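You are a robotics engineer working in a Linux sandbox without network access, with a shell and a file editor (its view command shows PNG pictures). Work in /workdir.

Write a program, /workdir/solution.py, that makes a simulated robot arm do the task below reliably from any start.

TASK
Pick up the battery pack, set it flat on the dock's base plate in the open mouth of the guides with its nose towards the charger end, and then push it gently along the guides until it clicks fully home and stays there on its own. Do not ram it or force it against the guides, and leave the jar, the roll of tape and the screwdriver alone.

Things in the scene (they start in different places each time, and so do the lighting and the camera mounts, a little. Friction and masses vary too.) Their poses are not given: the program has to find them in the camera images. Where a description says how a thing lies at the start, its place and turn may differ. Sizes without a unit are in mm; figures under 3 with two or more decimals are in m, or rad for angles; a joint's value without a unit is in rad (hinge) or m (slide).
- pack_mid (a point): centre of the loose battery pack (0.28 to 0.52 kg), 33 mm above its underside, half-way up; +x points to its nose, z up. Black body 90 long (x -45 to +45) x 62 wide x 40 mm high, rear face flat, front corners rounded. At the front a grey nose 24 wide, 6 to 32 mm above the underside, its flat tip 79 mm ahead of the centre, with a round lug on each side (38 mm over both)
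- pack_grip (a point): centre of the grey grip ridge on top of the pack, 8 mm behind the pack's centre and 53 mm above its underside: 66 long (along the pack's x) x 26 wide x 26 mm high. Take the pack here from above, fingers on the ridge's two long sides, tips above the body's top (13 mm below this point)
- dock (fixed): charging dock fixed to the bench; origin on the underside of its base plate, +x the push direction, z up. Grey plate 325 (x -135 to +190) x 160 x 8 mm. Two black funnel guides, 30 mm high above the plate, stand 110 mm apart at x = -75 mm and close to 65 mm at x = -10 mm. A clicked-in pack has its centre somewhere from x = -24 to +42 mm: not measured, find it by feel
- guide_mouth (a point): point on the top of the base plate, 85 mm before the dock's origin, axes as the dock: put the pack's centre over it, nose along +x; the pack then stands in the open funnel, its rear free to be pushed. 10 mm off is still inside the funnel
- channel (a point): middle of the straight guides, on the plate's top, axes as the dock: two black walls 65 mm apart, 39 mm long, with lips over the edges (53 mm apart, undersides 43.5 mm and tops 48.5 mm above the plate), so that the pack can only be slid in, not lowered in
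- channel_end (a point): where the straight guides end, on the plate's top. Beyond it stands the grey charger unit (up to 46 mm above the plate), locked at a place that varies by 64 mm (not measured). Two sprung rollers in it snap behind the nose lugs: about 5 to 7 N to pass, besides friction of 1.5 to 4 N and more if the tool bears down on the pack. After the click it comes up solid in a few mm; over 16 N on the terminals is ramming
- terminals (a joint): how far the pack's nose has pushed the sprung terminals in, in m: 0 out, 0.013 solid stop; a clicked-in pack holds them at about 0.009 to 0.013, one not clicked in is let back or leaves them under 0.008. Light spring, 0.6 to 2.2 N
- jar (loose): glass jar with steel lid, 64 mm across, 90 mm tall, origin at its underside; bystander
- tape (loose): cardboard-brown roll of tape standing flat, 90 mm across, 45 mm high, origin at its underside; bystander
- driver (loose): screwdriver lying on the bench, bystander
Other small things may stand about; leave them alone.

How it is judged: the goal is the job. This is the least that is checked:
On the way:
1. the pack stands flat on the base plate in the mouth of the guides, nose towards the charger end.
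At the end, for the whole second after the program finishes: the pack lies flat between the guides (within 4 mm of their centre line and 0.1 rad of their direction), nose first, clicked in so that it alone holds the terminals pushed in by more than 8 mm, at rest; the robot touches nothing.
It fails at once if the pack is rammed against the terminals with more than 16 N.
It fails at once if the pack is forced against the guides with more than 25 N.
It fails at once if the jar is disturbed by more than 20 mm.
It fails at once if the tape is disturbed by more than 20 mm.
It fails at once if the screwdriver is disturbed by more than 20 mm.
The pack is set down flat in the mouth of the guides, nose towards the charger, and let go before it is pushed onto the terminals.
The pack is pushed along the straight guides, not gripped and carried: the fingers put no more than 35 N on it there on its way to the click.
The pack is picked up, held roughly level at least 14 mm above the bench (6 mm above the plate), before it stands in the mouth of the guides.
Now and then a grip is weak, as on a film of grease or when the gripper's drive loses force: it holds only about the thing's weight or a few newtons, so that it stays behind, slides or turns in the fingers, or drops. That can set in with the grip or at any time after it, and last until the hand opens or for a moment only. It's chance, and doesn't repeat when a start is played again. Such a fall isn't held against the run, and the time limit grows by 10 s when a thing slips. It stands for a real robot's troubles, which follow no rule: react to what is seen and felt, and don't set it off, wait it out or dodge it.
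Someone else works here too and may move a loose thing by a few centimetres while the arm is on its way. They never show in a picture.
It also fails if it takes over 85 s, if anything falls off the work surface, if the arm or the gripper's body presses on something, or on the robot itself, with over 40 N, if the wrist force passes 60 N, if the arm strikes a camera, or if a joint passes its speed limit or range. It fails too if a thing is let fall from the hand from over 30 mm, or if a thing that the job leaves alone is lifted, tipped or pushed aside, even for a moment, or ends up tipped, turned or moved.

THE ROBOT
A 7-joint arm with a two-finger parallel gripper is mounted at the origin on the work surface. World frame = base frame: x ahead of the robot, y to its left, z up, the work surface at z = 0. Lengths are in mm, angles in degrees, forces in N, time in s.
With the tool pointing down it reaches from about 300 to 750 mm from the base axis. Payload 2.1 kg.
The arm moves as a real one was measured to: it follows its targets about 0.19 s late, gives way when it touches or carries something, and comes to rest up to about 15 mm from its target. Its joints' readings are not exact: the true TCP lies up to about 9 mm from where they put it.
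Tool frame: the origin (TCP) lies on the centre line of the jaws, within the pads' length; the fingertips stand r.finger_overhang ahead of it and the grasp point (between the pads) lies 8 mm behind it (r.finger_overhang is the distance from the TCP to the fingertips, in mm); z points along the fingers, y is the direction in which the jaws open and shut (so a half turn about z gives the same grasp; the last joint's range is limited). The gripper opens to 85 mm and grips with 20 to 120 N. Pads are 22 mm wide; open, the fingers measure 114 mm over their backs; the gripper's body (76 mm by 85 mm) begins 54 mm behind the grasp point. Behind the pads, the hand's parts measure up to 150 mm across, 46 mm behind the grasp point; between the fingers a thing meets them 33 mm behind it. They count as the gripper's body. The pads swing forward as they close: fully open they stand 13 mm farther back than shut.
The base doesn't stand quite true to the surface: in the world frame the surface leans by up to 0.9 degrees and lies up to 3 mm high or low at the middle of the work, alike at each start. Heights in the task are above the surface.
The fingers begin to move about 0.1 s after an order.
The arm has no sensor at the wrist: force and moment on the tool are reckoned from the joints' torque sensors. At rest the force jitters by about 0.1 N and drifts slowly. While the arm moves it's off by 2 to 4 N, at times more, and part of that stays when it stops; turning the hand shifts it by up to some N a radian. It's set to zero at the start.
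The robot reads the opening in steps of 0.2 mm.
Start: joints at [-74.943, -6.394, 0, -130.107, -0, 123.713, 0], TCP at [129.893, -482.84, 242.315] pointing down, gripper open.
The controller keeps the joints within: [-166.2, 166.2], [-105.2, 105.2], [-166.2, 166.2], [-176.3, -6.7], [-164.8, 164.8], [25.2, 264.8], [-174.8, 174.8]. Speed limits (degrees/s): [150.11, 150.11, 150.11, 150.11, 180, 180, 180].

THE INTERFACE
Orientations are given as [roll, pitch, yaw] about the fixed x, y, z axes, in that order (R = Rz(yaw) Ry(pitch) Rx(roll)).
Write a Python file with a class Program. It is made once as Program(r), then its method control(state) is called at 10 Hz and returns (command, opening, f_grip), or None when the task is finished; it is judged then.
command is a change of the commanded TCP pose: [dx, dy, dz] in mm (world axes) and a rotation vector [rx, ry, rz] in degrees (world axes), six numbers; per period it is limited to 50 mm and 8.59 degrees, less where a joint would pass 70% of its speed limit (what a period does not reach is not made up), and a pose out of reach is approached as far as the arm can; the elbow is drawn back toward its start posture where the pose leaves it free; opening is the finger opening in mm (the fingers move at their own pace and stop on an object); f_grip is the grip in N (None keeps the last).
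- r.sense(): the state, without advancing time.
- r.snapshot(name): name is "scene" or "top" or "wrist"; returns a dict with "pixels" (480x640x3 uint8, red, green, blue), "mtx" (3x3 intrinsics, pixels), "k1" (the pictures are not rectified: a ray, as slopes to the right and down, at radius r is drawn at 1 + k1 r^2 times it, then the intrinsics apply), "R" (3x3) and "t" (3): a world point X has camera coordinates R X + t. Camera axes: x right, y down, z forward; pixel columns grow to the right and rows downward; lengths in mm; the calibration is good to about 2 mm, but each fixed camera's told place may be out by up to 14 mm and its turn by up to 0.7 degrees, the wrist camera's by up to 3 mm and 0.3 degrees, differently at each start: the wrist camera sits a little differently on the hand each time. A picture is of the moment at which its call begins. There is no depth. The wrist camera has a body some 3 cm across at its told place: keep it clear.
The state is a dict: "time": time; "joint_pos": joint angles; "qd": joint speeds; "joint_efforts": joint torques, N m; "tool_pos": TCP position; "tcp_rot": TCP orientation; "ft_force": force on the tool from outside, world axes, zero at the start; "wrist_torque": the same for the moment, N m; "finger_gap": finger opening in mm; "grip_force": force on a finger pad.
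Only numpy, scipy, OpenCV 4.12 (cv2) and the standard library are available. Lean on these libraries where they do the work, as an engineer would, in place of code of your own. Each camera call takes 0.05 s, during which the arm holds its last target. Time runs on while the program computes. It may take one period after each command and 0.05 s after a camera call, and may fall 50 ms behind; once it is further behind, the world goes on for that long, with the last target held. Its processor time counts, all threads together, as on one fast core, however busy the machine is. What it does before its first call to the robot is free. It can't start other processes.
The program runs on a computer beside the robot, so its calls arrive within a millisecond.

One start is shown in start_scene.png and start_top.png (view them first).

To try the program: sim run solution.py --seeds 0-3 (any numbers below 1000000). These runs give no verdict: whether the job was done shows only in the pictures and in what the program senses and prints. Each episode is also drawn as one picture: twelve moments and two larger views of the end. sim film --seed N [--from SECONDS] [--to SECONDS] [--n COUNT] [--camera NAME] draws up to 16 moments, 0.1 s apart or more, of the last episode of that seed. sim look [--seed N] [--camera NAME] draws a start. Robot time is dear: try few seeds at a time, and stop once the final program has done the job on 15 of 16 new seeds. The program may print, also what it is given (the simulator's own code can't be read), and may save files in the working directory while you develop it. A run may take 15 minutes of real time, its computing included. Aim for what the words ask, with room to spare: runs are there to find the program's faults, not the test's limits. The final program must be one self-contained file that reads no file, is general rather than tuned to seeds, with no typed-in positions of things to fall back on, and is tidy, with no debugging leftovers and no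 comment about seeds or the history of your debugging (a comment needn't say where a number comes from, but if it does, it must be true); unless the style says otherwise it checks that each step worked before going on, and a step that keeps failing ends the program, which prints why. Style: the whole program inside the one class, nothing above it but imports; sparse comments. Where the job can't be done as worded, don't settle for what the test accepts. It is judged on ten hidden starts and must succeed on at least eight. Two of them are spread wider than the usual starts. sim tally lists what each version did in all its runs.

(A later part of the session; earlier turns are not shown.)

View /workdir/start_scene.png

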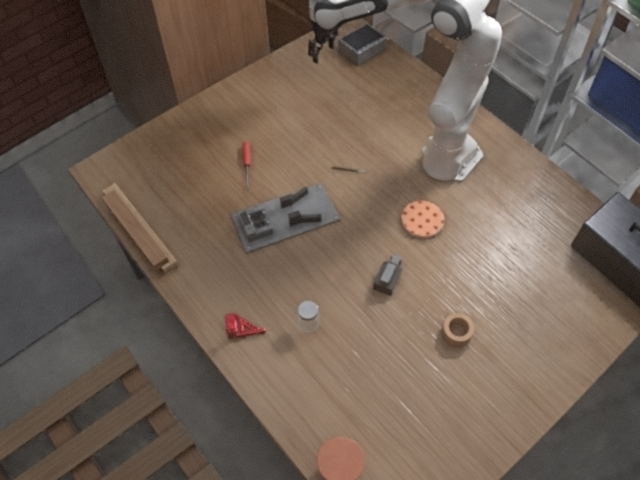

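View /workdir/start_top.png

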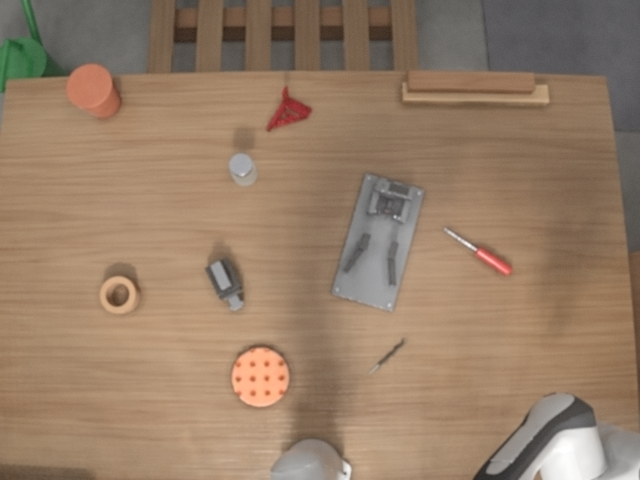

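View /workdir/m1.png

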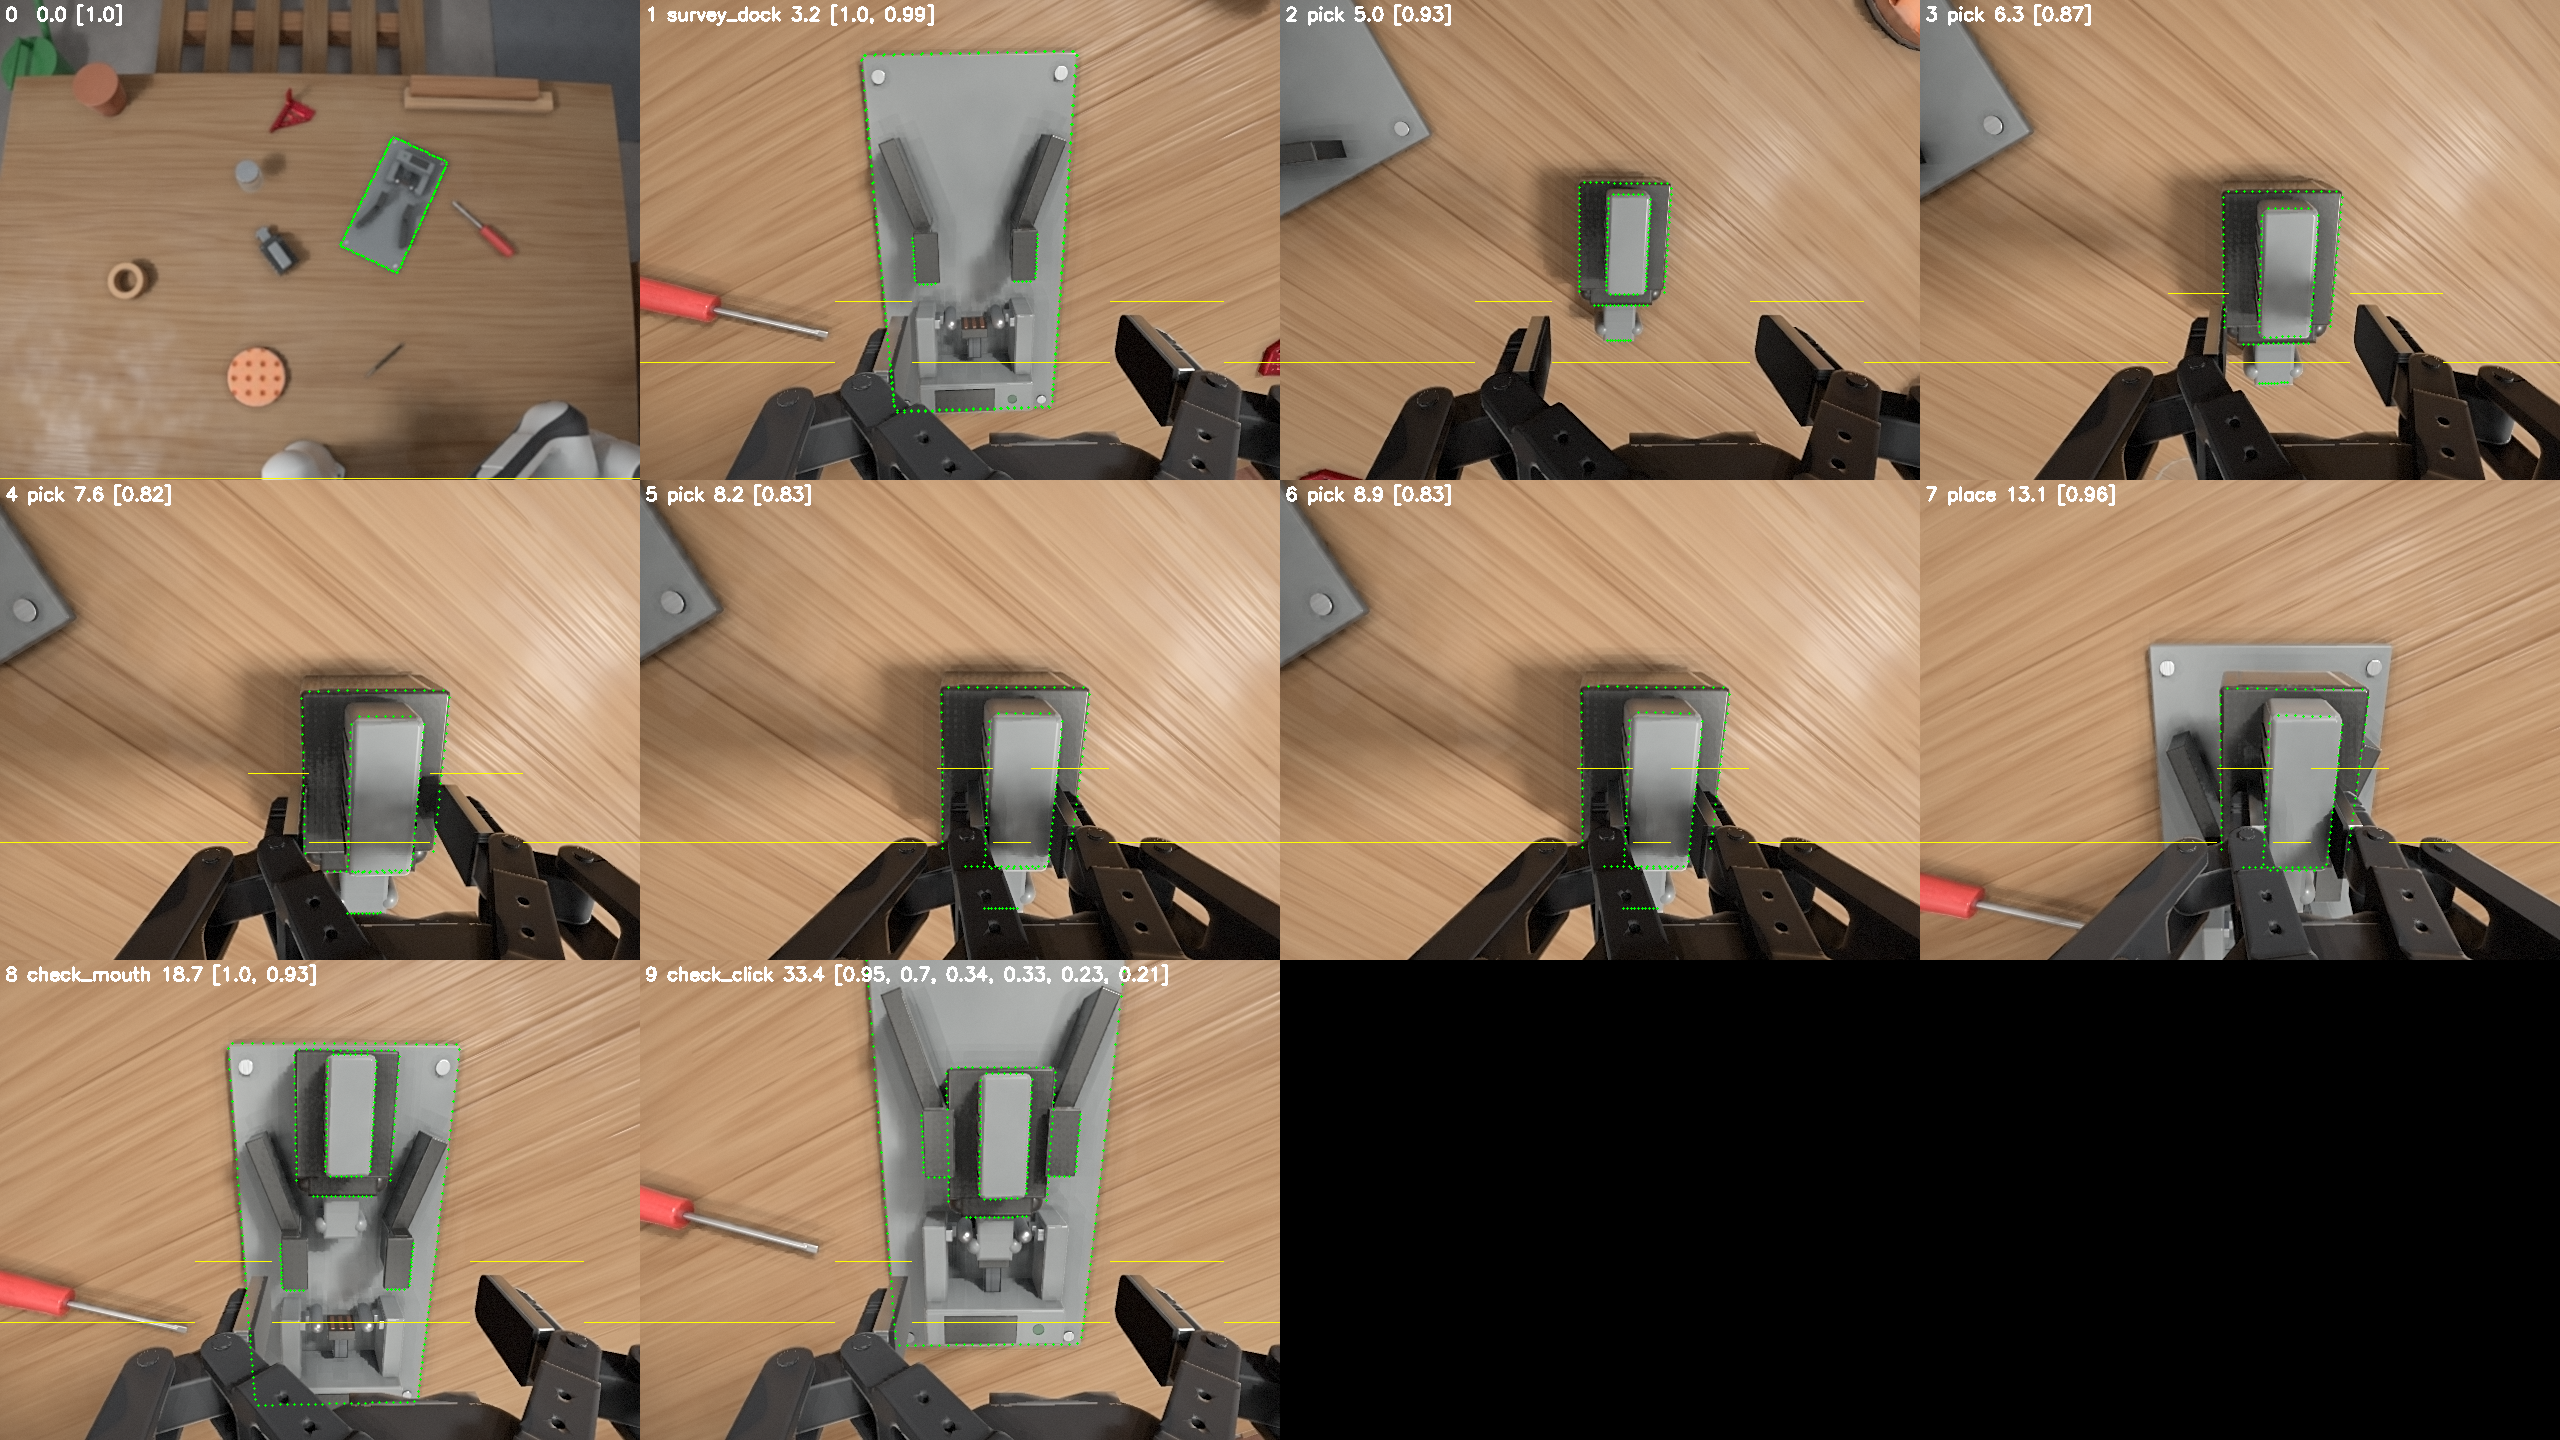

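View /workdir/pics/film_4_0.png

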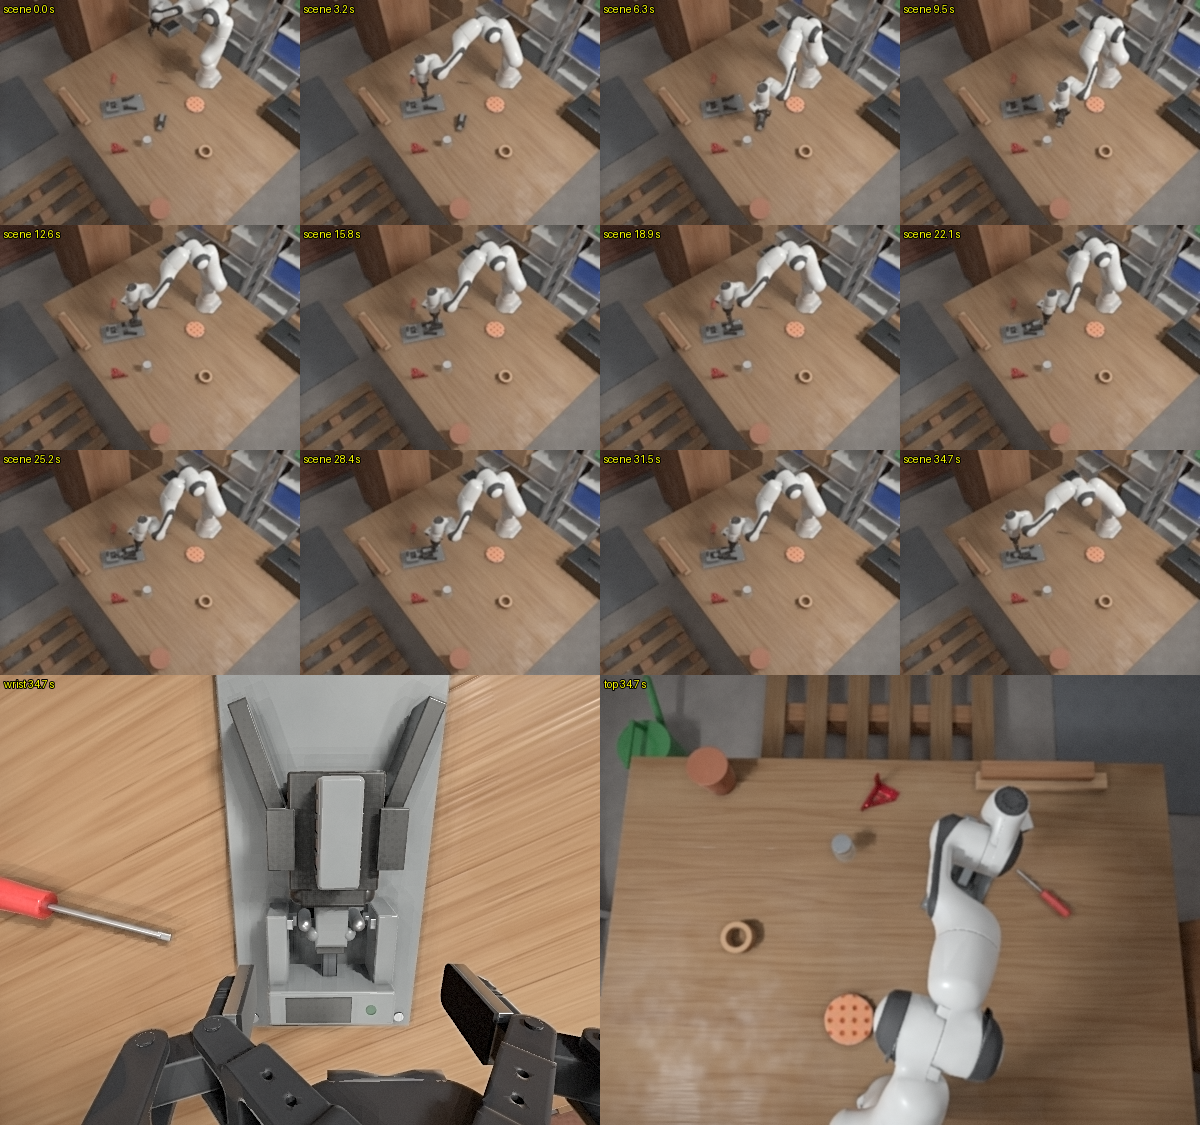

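```bash
cd /workdir; python3 show.py -1 z | grep -E '^[0-9.]+ (pick|place|let_go) \[' | tail -n +18
```

```text
4.7 pick [535.2  62.  146.4   0.5   1.   35.4] [-10.5  10.7   3.6] [-10.5  10.7   3.6] [-6.2 -3.7 -1.3] 85.1 0
4.8 pick [529.5  71.6 145.7   0.5   1.   37.8] [-4.8  1.   4.3] [-4.8  1.   4.3] [-5.9 -5.  -0.9] 85.1 0
4.9 pick [526.8  75.5 145.6   0.5   1.   39. ] [-2.  -2.8  4.4] [-2.  -2.8  4.4] [-5.9 -5.4 -0.7] 85.1 0
5.0 pick [526.2  74.9 145.6   0.4   1.   39.4] [-0.9 -2.2 -1.8] [-0.9 -2.2 -1.8] [-6. -5. -1.] 85.1 0
5.2 pick [526.8  71.2 145.2   0.4   1.   39.5] [ -0.4   1.4 -16. ] [ -0.4   1.4 -16. ] [-6.5 -5.6  0.1] 85.1 0
5.3 pick [527.   70.7 144.4   0.3   0.9  39.5] [  0.9   1.8 -32.7] [  0.9   1.8 -32.7] [-5.8 -5.4  0.3] 72.9 0
5.4 pick [526.4  70.5 140.6   0.2   0.7  39.5] [  2.7   2.  -43.6] [  2.7   2.  -43.6] [-5.6 -4.3  1.7] 58.6 0
5.5 pick [525.7  70.9 131.1   0.2   0.3  39.4] [  4.    1.5 -40.2] [  4.    1.5 -40.2] [-5.5 -5.1  0.3] 56.1 0
5.6 pick [525.1  71.5 116.5   0.6   0.1  39.2] [  4.6   0.9 -25.7] [  4.6   0.9 -25.7] [-6.3 -5.3  0.1] 56.1 0
5.7 pick [524.8  71.8 101.6   0.9   0.2  38.9] [  4.8   0.6 -10.7] [  4.8   0.6 -10.7] [-5.7 -6.2 -1. ] 56.1 0
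5.8 pick [524.4  72.   91.    1.3   0.3  38.8] [ 5.3  0.4 -0.2] [ 6.9  0.5 -0.2] [-5.7 -4.8 -0.8] 56.1 0
5.9 pick [524.1  71.8  86.7   1.3   0.3  38.7] [5.5 0.6 4.1] [8.8 0.9 5.3] [-5.  -4.8 -0.7] 56.1 0
6.0 pick [525.   71.9  86.6   1.2   0.3  38.7] [4.6 0.5 4.2] [9.2 0.9 6.7] [-5.7 -4.9  0.2] 56.1 0
6.1 pick [526.7  72.6  87.2   0.9   0.1  38.6] [ 3.  -0.2  3.7] [8.5 0.2 7.2] [-6.  -4.2 -1.2] 56.1 0
6.2 pick [528.4  73.2  87.9   0.5   0.   38.6] [ 1.3 -0.8  2.9] [ 7.2 -0.7  7.3] [-5.6 -4.8 -0.9] 56.1 0
6.3 pick [529.9  73.8  88.6   0.3  -0.   38.5] [-0.3 -1.3 -2.3] [ 5.5 -1.4  2.1] [-5.7 -5.  -1.4] 56.1 0
6.4 pick [531.3  74.   89.3  -0.   -0.   38.5] [-1.9 -1.4 -7.5] [ 3.6 -1.9 -3. ] [-5.6 -4.9 -0.4] 56.1 0
6.5 pick [531.8  73.6  89.3  -0.2  -0.1  38.4] [ -2.5  -1.  -11.9] [ 2.5 -1.7 -7.5] [-5.9 -5.1 -0.5] 56.1 0
6.6 pick [532.4  73.   89.1  -0.3  -0.1  38.4] [ -3.2  -0.2 -16.2] [  1.2  -1.  -11.8] [-6.1 -4.6 -0.1] 56.1 0
6.7 pick [532.7  72.4  87.6  -0.4  -0.1  38.3] [ -3.6   0.4 -19.2] [  0.2  -0.3 -14.8] [-5.6 -4.4 -0.3] 56.1 0
6.8 pick [532.2  72.1  84.1  -0.5  -0.1  38.3] [ -3.2   0.8 -20.2] [ -0.    0.2 -15.8] [-6.  -4.7 -0.7] 56.1 0
6.9 pick [531.3  72.   79.3  -0.4  -0.1  38.3] [ -2.4   1.  -19.9] [  0.3   0.5 -15.5] [-5.6 -4.5  0.5] 56.1 0
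7.0 pick [530.4  72.   74.2  -0.3   0.   38.3] [ -1.7   1.  -19.3] [  0.8   0.8 -14.8] [-5.5 -5.7 -0.9] 56.1 0
7.1 pick [529.7  72.1  69.2  -0.3   0.1  38.3] [ -1.1   1.  -18.8] [  1.2   0.9 -14.4] [-5.9 -4.3  0.7] 56.1 0
7.2 pick [529.2  72.2  64.5  -0.2   0.1  38.3] [ -0.6   0.9 -14.1] [  1.5   1.1 -12.1] [-4.9 -4.2 -0.4] 56.1 0
7.3 pick [528.9  72.3  60.1  -0.2   0.1  38.3] [-0.3  0.8 -9.7] [  1.7   1.2 -10. ] [-5.7 -5.8 -0.4] 56.1 0
7.4 pick [528.7  72.4  56.1  -0.2   0.1  38.4] [-0.1  0.7 -5.7] [ 2.   1.3 -7.8] [-5.1 -6.  -0.5] 56.1 0
7.5 pick [528.5  72.4  53.   -0.2   0.2  38.4] [ 0.1  0.7 -2.6] [ 2.2  1.5 -5.4] [-4.4 -4.7  0.1] 56.1 0
7.6 pick [528.5  72.4  50.7  -0.2   0.2  38.4] [ 0.1  0.7 -0.3] [ 2.2  1.5 -3.1] [-4.8 -4.2 -0.4] 56.1 0
7.8 pick [528.5  72.3  48.7  -0.3   0.2  38.4] [0.1 0.9 1.7] [ 2.2  1.7 -1.1] [-4.6 -3.8 -0.6] 56.1 0
7.9 pick [530.7  70.9  49.7  -0.6  -0.1  38.3] [-2.1  2.2  0.7] [-0.   3.  -2.1] [-3.6 -7.7  4.5] 42.8 2
8.0 pick [532.2  71.2  51.3  -0.7  -0.3  38.2] [-3.6  1.9 -0.9] [-1.6  2.8 -3.7] [-13.2  -2.1  13.6] 27.9 9
8.1 pick [532.3  72.4  51.7  -0.8  -0.3  38.4] [-3.7  0.7 -1.3] [-1.7  1.5 -4.2] [-6.1 -5.3  4.6] 24.8 71
8.2 pick [532.3  72.4  51.7  -0.8  -0.3  38.4] [-3.7  0.7  1.8] [-1.7  1.6 -1. ] [-6.6 -4.9  6.4] 24.8 71
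8.3 pick [532.3  72.4  51.7  -0.9  -0.3  38.4] [-3.7  0.7  9.2] [-1.7  1.5  6.4] [-6.4 -5.1  6.1] 24.8 71
8.4 pick [532.4  72.4  51.8  -0.9  -0.3  38.3] [-3.7  0.7 18.1] [-1.7  1.5 15.2] [-5.6 -5.1  3.3] 24.8 71
8.5 pick [532.4  72.4  51.9  -0.9  -0.3  38.3] [-3.8  0.7 25.4] [-1.7  1.6 22.6] [-4.6 -4.9 -1.4] 24.8 70
8.6 pick [532.5  72.4  52.   -0.8  -0.3  38.1] [-3.8  0.7 28.4] [-1.8  1.5 25.6] [-5.5 -5.2 -5.5] 24.8 70
8.7 pick [532.5  72.7  52.7  -0.8  -0.4  38. ] [-3.9  0.5 27.7] [-1.8  1.3 24.8] [-5.1 -4.9 -6.1] 24.8 70
8.8 pick [532.6  72.9  55.4  -0.8  -0.4  37.9] [-4.   0.2 25.1] [-1.9  1.  22.2] [-5.7 -4.7 -6.2] 24.8 70
8.9 place [533.   73.1  58.7  -0.9  -0.4  37.8] [-4.3  0.1 27.8] [-2.6  0.8 25.4] [-6.  -5.1 -5.9] 24.8 70
9.1 place [533.4  73.2  61.7  -0.9  -0.5  37.7] [-4.8 -0.1 40. ] [-3.3  0.5 38. ] [-6.8 -6.  -6. ] 24.8 70
9.2 place [532.8  73.2  63.1  -0.9  -0.4  37.6] [-4.2 -0.1 58.4] [-2.9  0.4 56.7] [-5.9 -5.4 -6.2] 24.8 70
9.3 place [531.6  72.9  67.9  -0.7  -0.1  37.6] [-3.   0.3 73.4] [-1.9  0.7 71.9] [-5.6 -5.2 -6.6] 24.8 69
9.4 place [531.2  72.3  79.6  -0.5   0.1  37.6] [-2.6  0.8 76.9] [-1.7  1.2 75.6] [-5.8 -4.9 -8.6] 24.8 69
9.5 place [532.3  71.8  98.3  -0.5   0.2  37.6] [-3.6  1.3 64.3] [-2.9  1.7 63.2] [-4.4 -5.2 -7.6] 24.8 69
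9.6 place [533.5  71.5 120.   -0.6   0.1  37.6] [-4.3 -2.7 42.5] [-3.6 -2.4 41.6] [-5.9 -5.  -4.8] 24.8 70
9.7 place [533.7  71.3 138.6  -0.8  -0.1  37.6] [ -2.9 -14.6  23.8] [ -2.3 -14.4  23. ] [-5.2 -5.5 -4.8] 24.8 70
9.8 place [532.9  70.3 149.5  -0.9  -0.2  37.3] [  0.4 -32.   12.8] [  0.9 -31.8  12.1] [-6.1 -4.9 -4.5] 24.8 70
9.9 place [532.8  65.3 152.5  -0.8  -0.3  36.3] [  3.8 -50.3   9.6] [  4.2 -50.1   9. ] [-6.4 -3.7 -4.4] 24.8 70
10.0 place [533.4  53.5 151.8  -0.7  -0.2  33.6] [  6.8 -65.4  10. ] [  7.2 -65.3   9.5] [-5.9 -3.3 -6.1] 24.8 70
10.1 place [534.7  35.1 151.3  -0.7  -0.1  29.3] [  9.5 -75.9  10.2] [  9.8 -75.8   9.8] [-5.7 -1.4 -5.1] 24.8 69
10.2 place [535.6  10.6 150.8  -0.7  -0.1  23.8] [ 12.7 -81.1  10.5] [ 12.9 -81.   10.2] [-6.1 -2.4 -5.4] 24.8 69
10.3 place [537.  -18.  150.5  -0.7  -0.1  17.4] [ 15.3 -81.5  10.6] [ 15.5 -81.4  10.3] [-5.7 -2.5 -5.7] 24.8 69
10.4 place [539.3 -48.4 150.7  -0.8  -0.3  10.5] [ 16.6 -77.8  10.2] [ 16.8 -77.8   9.9] [-6.1 -2.3 -6.2] 24.8 69
10.5 place [542.2 -78.8 151.   -0.8  -0.4   3.5] [ 17.  -70.8   9.7] [ 17.1 -70.7   9.4] [-6.1 -1.6 -5.2] 24.8 69
10.6 place [ 545.1 -107.6  151.2   -0.8   -0.5   -3.3] [ 16.5 -60.4   9.3] [ 16.6 -60.3   9.2] [-5.1 -1.7 -5.3] 24.8 69
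10.7 place [ 548.1 -133.7  151.    -0.8   -0.5   -9.6] [ 15.2 -46.4   9.4] [ 15.3 -46.3   9.2] [-4.3 -1.5 -5.4] 24.8 69
10.8 place [ 550.9 -155.9  150.6   -0.8   -0.5  -15. ] [ 13.  -28.5   9.8] [ 13.1 -28.5   9.7] [-4.5 -1.4 -5. ] 24.8 69
10.9 place [ 553.4 -172.9  149.9   -0.8   -0.5  -19.1] [ 10.5 -11.5   5.7] [ 10.6 -11.5   5.6] [-4.2 -1.4 -5.1] 24.8 69
11.0 place [ 555.6 -183.6  149.    -0.8   -0.5  -21.7] [ 8.3 -0.9 -4.8] [ 8.4 -0.8 -4.9] [-3.9 -1.9 -6. ] 24.8 69
11.1 place [ 557.1 -187.8  147.1   -0.8   -0.5  -22.9] [  6.8   3.4 -16.6] [  6.9   3.4 -16.7] [-4.5 -1.5 -5.5] 24.8 69
11.2 place [ 556.5 -187.5  142.5   -0.9   -0.1  -23.4] [  7.4   3.  -23.4] [  7.5   3.1 -23.5] [-4.4 -1.1 -5.2] 24.8 69
11.3 place [ 554.8 -185.4  134.3   -0.9    0.6  -23.6] [  9.1   1.  -19.9] [  9.2   1.1 -20. ] [-4.9 -0.7 -4.9] 24.8 69
11.4 place [ 554.9 -184.1  123.3   -1.     1.   -23.6] [ 9.  -0.3 -8.9] [ 9.1 -0.3 -9. ] [-4.5  0.1 -4.1] 24.8 69
11.5 place [ 555.2 -183.7  111.9   -1.1    1.2  -23.6] [ 8.7 -0.7  2.4] [ 8.8 -0.7  2.3] [-4.3 -0.8 -6.2] 24.8 69
11.6 place [ 555.  -183.8  103.9   -1.1    1.4  -23.7] [ 8.9 -0.6 10.5] [11.4 -0.8 12.7] [-3.6 -0.2 -6.1] 24.8 69
11.7 place [ 554.8 -184.   100.8   -1.1    1.4  -23.7] [ 9.1 -0.5 13.6] [14.  -0.7 18.2] [-4.2 -0.6 -5.4] 24.8 69
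11.8 place [ 556.  -184.4  101.2   -1.     1.2  -23.8] [ 7.9 -0.  13.1] [15.2 -0.3 20.2] [-4.  -0.6 -5.3] 24.8 69
11.9 place [ 558.5 -185.1  102.7   -0.8    0.9  -24. ] [ 5.4  0.6 11.7] [14.2  0.6 21.1] [-3.8 -0.9 -5.7] 24.8 69
12.0 place [ 561.5 -185.5  104.5   -0.5    0.5  -24.2] [2.4 1.1 9.9] [12.1  1.4 21.7] [-4.2 -1.1 -6.1] 24.8 69
12.1 place [ 564.1 -185.8  106.3   -0.3    0.1  -24.4] [-0.2  1.4  8.1] [ 9.3  2.1 22.4] [-4.4 -0.6 -5.6] 24.8 70
12.2 place [ 566.2 -185.8  107.9   -0.1   -0.1  -24.5] [-2.2  1.4  6.5] [ 6.6  2.5 22.7] [-4.4 -0.5 -6.8] 24.8 70
12.3 place [ 567.5 -185.7  109.6    0.1   -0.3  -24.6] [-3.6  1.3  4.7] [ 4.2  2.8 22.4] [-5.2 -0.2 -6. ] 24.8 70
12.4 place [ 568.4 -185.5  111.5    0.2   -0.4  -24.7] [-4.5  1.1  2.9] [ 2.   2.9 21.3] [-5.4 -0.5 -5.3] 24.8 70
12.5 place [ 569.2 -185.3  113.5    0.3   -0.6  -24.7] [-5.3  0.9  0.9] [-0.4  3.  19.6] [-3.5 -0.4 -5.7] 24.8 70
12.6 place [ 569.9 -185.2  115.1    0.4   -0.8  -24.8] [-6.   0.8 -0.8] [-2.9  3.1 17.8] [-3.4 -0.1 -5.9] 24.8 70
12.7 place [ 570.3 -185.1  116.2    0.5   -0.8  -24.8] [-6.4  0.7 -1.8] [-5.2  3.2 16.2] [-4.  -0.5 -6.1] 24.8 70
12.8 place [ 570.5 -185.   116.5    0.5   -0.9  -24.8] [-6.5  0.6 -2.1] [-7.3  3.3 15.2] [-3.6  0.1 -5.9] 24.8 70
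12.9 place [ 570.2 -184.8  116.2    0.6   -0.8  -24.8] [-6.3  0.4 -1.9] [-9.   3.3 14.9] [-3.6 -0.2 -5.6] 24.8 70
13.0 place [ 569.4 -184.5  115.5    0.6   -0.7  -24.8] [-5.5  0.1 -1.1] [-9.8  2.9 15.4] [-3.3 -1.1 -5.4] 24.8 70
13.1 place [ 568.1 -184.   114.4    0.6   -0.5  -24.8] [-4.2 -0.2 -3.2] [-8.6  2.7 13.2] [-2.8 -0.5 -4.6] 24.8 70
13.2 place [ 566.1 -183.1  113.2    0.6   -0.2  -24.8] [-2.2 -0.7 -7.9] [-6.5  2.2  8.5] [-3.6 -1.1 -5.1] 24.8 70
13.3 place [ 565.3 -182.7  112.4    0.7   -0.1  -24.8] [ -1.3  -1.  -10.4] [-5.6  1.9  6.1] [-4.8 -1.5 -4.8] 24.8 70
13.4 place [ 563.6 -181.7  110.8    0.7    0.1  -24.8] [ 0.3 -1.9 -8.8] [-4.   1.   7.7] [-4.8 -0.4 -4.9] 24.8 70
13.5 place [ 561.3 -180.5  108.6    0.7    0.4  -24.8] [ 2.7 -3.1 -6.6] [-1.7 -0.3  9.8] [-4.4  0.2 -5.1] 24.8 70
13.6 place [ 559.5 -179.6  107.     0.7    0.7  -24.7] [ 4.4 -4.1 -5. ] [ 1.4 -2.4 10. ] [-3.7 -2.  -5.8] 24.8 70
13.7 place [ 558.8 -179.2  106.4    0.7    0.7  -24.7] [ 5.1 -4.4 -4.3] [ 3.7 -4.1  9.3] [-3.2 -1.4 -5.6] 24.8 70
13.8 place [ 558.7 -179.6  106.3    0.6    0.7  -24.6] [ 5.3 -4.1 -4.3] [ 5.4 -5.   8.1] [-3.5 -1.3 -5.4] 24.8 70
13.9 place [ 558.4 -180.2  106.3    0.5    0.7  -24.4] [ 5.5 -3.4 -4.3] [ 7.3 -5.3  6.8] [-4.3 -0.8 -5.2] 24.8 70
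14.0 place [ 558.2 -181.   106.3    0.3    0.7  -24.4] [ 5.7 -2.7 -4.2] [ 9.2 -5.4  5.6] [-4.2  0.2 -5.1] 24.8 70
14.1 place [ 558.5 -181.7  105.9    0.1    0.6  -24.3] [ 5.4 -1.9 -3.9] [10.5 -5.2  4.8] [-4.5  0.1 -5.1] 24.8 70
14.2 place [ 559.3 -182.4  104.9   -0.     0.4  -24.3] [ 4.6 -1.2 -2.9] [11.1 -4.9  4.9] [-5.1 -0.2 -4.6] 24.8 70
14.3 place [ 560.2 -182.8  103.4   -0.1    0.2  -24.2] [ 3.7 -0.8 -1.4] [11.4 -4.7  6. ] [-4.7 -0.7 -5.1] 24.8 70
14.4 place [ 560.9 -183.   101.8   -0.1    0.1  -24.2] [ 3.  -0.6  0.2] [11.5 -4.7  7.7] [-4.2 -1.3 -5. ] 24.8 70
14.5 place [ 561.5 -183.1  100.4   -0.1   -0.   -24.2] [ 2.5 -0.6  1.6] [11.8 -4.8  9.5] [-4.5 -1.1 -4.6] 24.8 70
14.6 place [ 561.9 -183.1   99.7   -0.1   -0.   -24.3] [ 2.1 -0.6  2.3] [12. -5. 11.] [-4.6 -1.3 -5.5] 24.8 70
14.7 place [ 562.5 -183.2   99.7   -0.1   -0.1  -24.3] [ 1.4 -0.5  2.3] [11.7 -5.  11.6] [-4.7 -0.9 -5.7] 24.8 70
14.8 place [ 563.6 -183.5  100.3   -0.    -0.2  -24.3] [ 0.4 -0.2  1.7] [10.8 -4.8 11.6] [-4.4 -1.1 -5.4] 24.8 70
14.9 place [ 564.6 -183.8  101.1    0.    -0.3  -24.3] [-0.7  0.2 -2.9] [ 9.6 -4.4  7. ] [-4.  -0.8 -5.9] 24.8 70
15.0 place [ 565.4 -184.1  101.8    0.    -0.4  -24.3] [-1.5  0.5 -7.3] [ 8.5 -4.   2.5] [-4.5 -0.7 -5.5] 24.8 70
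15.1 place [ 565.5 -184.1  101.5    0.1   -0.4  -24.3] [ -1.6   0.5 -10.8] [ 8.1 -3.8 -0.9] [-5.2 -0.9 -5. ] 24.8 70
15.2 place [ 564.8 -183.9   99.4    0.    -0.2  -24.3] [ -0.8   0.3 -12.4] [ 8.7 -4.  -2.6] [-4.1 -1.  -4.5] 24.8 70
15.3 place [ 564.  -183.7   95.9    0.     0.   -24.3] [ -0.1   0.1 -12.7] [ 9.4 -4.1 -2.9] [-4.2 -0.7 -4.7] 24.8 70
15.4 place [ 563.8 -183.7   91.7   -0.     0.1  -24.3] [  0.2   0.1 -12.4] [ 9.7 -4.2 -2.5] [-4.1 -1.3 -5.5] 24.8 70
15.5 place [ 563.7 -183.7   87.4   -0.     0.2  -24.3] [  0.2   0.1 -11.8] [ 9.8 -4.1 -2. ] [-4.5 -1.3 -5.4] 24.8 70
15.6 place [ 563.9 -183.8   83.3   -0.1    0.2  -24.3] [  0.1   0.1 -11.5] [ 9.7 -4.1 -1.7] [-2.9 -0.5 -5.2] 24.8 70
15.7 place [ 564.1 -183.8   79.5   -0.1    0.2  -24.3] [ -0.1   0.2 -11.4] [ 9.4 -3.9 -1.6] [-2.7 -0.4 -4.8] 24.8 70
15.8 place [ 564.4 -183.9   75.8   -0.1    0.1  -24.3] [-0.4  0.3 -9.4] [ 9.1 -3.8  0.5] [-5.  -0.7 -5. ] 24.8 70
15.9 place [ 564.6 -184.    72.2   -0.1    0.1  -24.3] [-0.7  0.4 -7.4] [ 8.7 -3.6  2.5] [-4.3  0.9 -5.4] 24.8 70
16.0 place [ 564.7 -184.1   69.    -0.1    0.1  -24.3] [-0.8  0.4 -5.7] [ 8.4 -3.5  4.1] [-3.7 -0.2 -4.9] 24.8 70
16.1 place [ 564.8 -184.1   66.7   -0.1    0.1  -24.3] [-0.8  0.4 -4.9] [ 8.2 -3.4  4.9] [-4.7 -0.1 -5. ] 24.8 70
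16.2 place [ 564.9 -184.1   65.1   -0.1    0.   -24.3] [-1.   0.5 -4.9] [ 7.9 -3.3  4.9] [-4.3 -0.3 -4.3] 24.8 70
16.3 place [ 565.1 -184.1   63.9   -0.     0.   -24.3] [-1.1  0.5 -5.3] [ 7.5 -3.2  4.5] [-5.1 -0.4 -4. ] 24.8 70
16.4 place [ 565.2 -184.1   62.8   -0.    -0.   -24.3] [-1.2  0.5 -5.8] [ 7.1 -3.   4.1] [-4.7 -0.6 -4.7] 24.8 70
16.5 place [ 565.3 -184.2   61.5   -0.    -0.   -24.3] [-1.3  0.5 -6.1] [ 6.8 -2.9  3.8] [-3.8 -0.5 -5. ] 24.8 70
16.6 place [ 565.5 -184.2   61.3   -0.    -0.1  -24.3] [-1.6  0.5 -7.5] [ 6.2 -2.8  2.4] [-4.6  0.2 -3.1] 24.8 70
16.7 place [ 565.6 -184.2   61.3   -0.    -0.1  -24.3] [-1.6  0.6 -9. ] [ 5.8 -2.6  0.8] [-4.9  0.4 -2.5] 24.8 70
16.8 place [ 565.7 -184.2   61.3   -0.    -0.1  -24.4] [ -1.7   0.6 -10.5] [ 5.4 -2.5 -0.7] [-5.2  0.6 -1.7] 24.8 70
16.9 place [ 565.7 -184.2   61.2   -0.    -0.1  -24.4] [ -1.8   0.6 -12.1] [ 5.  -2.4 -2.2] [-5.2  0.3 -0.7] 24.8 70
17.0 let_go [ 565.8 -184.2   61.2   -0.    -0.1  -24.4] [ -1.8   0.6 -12. ] [ 4.9 -2.4 -2.2] [-5.6  0.4  0.4] 24.8 70
17.1 let_go [ 565.8 -184.2   61.2   -0.    -0.1  -24.4] [ -1.9   0.6 -12. ] [ 4.9 -2.4 -2.2] [-5.8  0.5  1.2] 24.8 70
17.2 let_go [ 566.7 -184.6   60.6    0.    -0.4  -24.4] [ -2.8   0.9 -11.4] [ 4.  -2.  -1.6] [-4.3 -0.6 -0.1] 38.1 0
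17.3 let_go [ 567.3 -184.8   60.1    0.    -0.5  -24.4] [ -3.4   1.2 -10.9] [ 3.4 -1.8 -1.1] [-4.3 -0.9 -0.6] 53.0 0
17.4 let_go [ 567.5 -184.9   59.9    0.1   -0.5  -24.4] [ -3.6   1.2 -10.7] [ 3.2 -1.7 -0.9] [-4.3 -1.3 -0.6] 56.1 0
17.5 let_go [ 567.6 -184.9   59.9    0.1   -0.5  -24.4] [0.  0.  5.5] [ 6.8 -3.  15.3] [-4.5 -1.7 -0.9] 56.1 0
17.6 let_go [ 567.6 -184.9   59.9    0.1   -0.6  -24.4] [-0.1 -0.  17.5] [ 6.7 -3.  27.3] [-4.7 -1.6 -1.2] 56.1 0
17.7 let_go [ 569.1 -185.4   61.3    0.1   -0.7  -24.4] [-1.6  0.5 28.2] [ 5.2 -2.5 38. ] [-5.4 -0.4 -1.7] 56.1 0
17.8 let_go [ 573.4 -186.7   67.3    0.2   -1.4  -24.4] [-5.8  1.8 27.6] [ 0.9 -1.2 37.4] [-4.5  0.1 -1.7] 56.1 0
```

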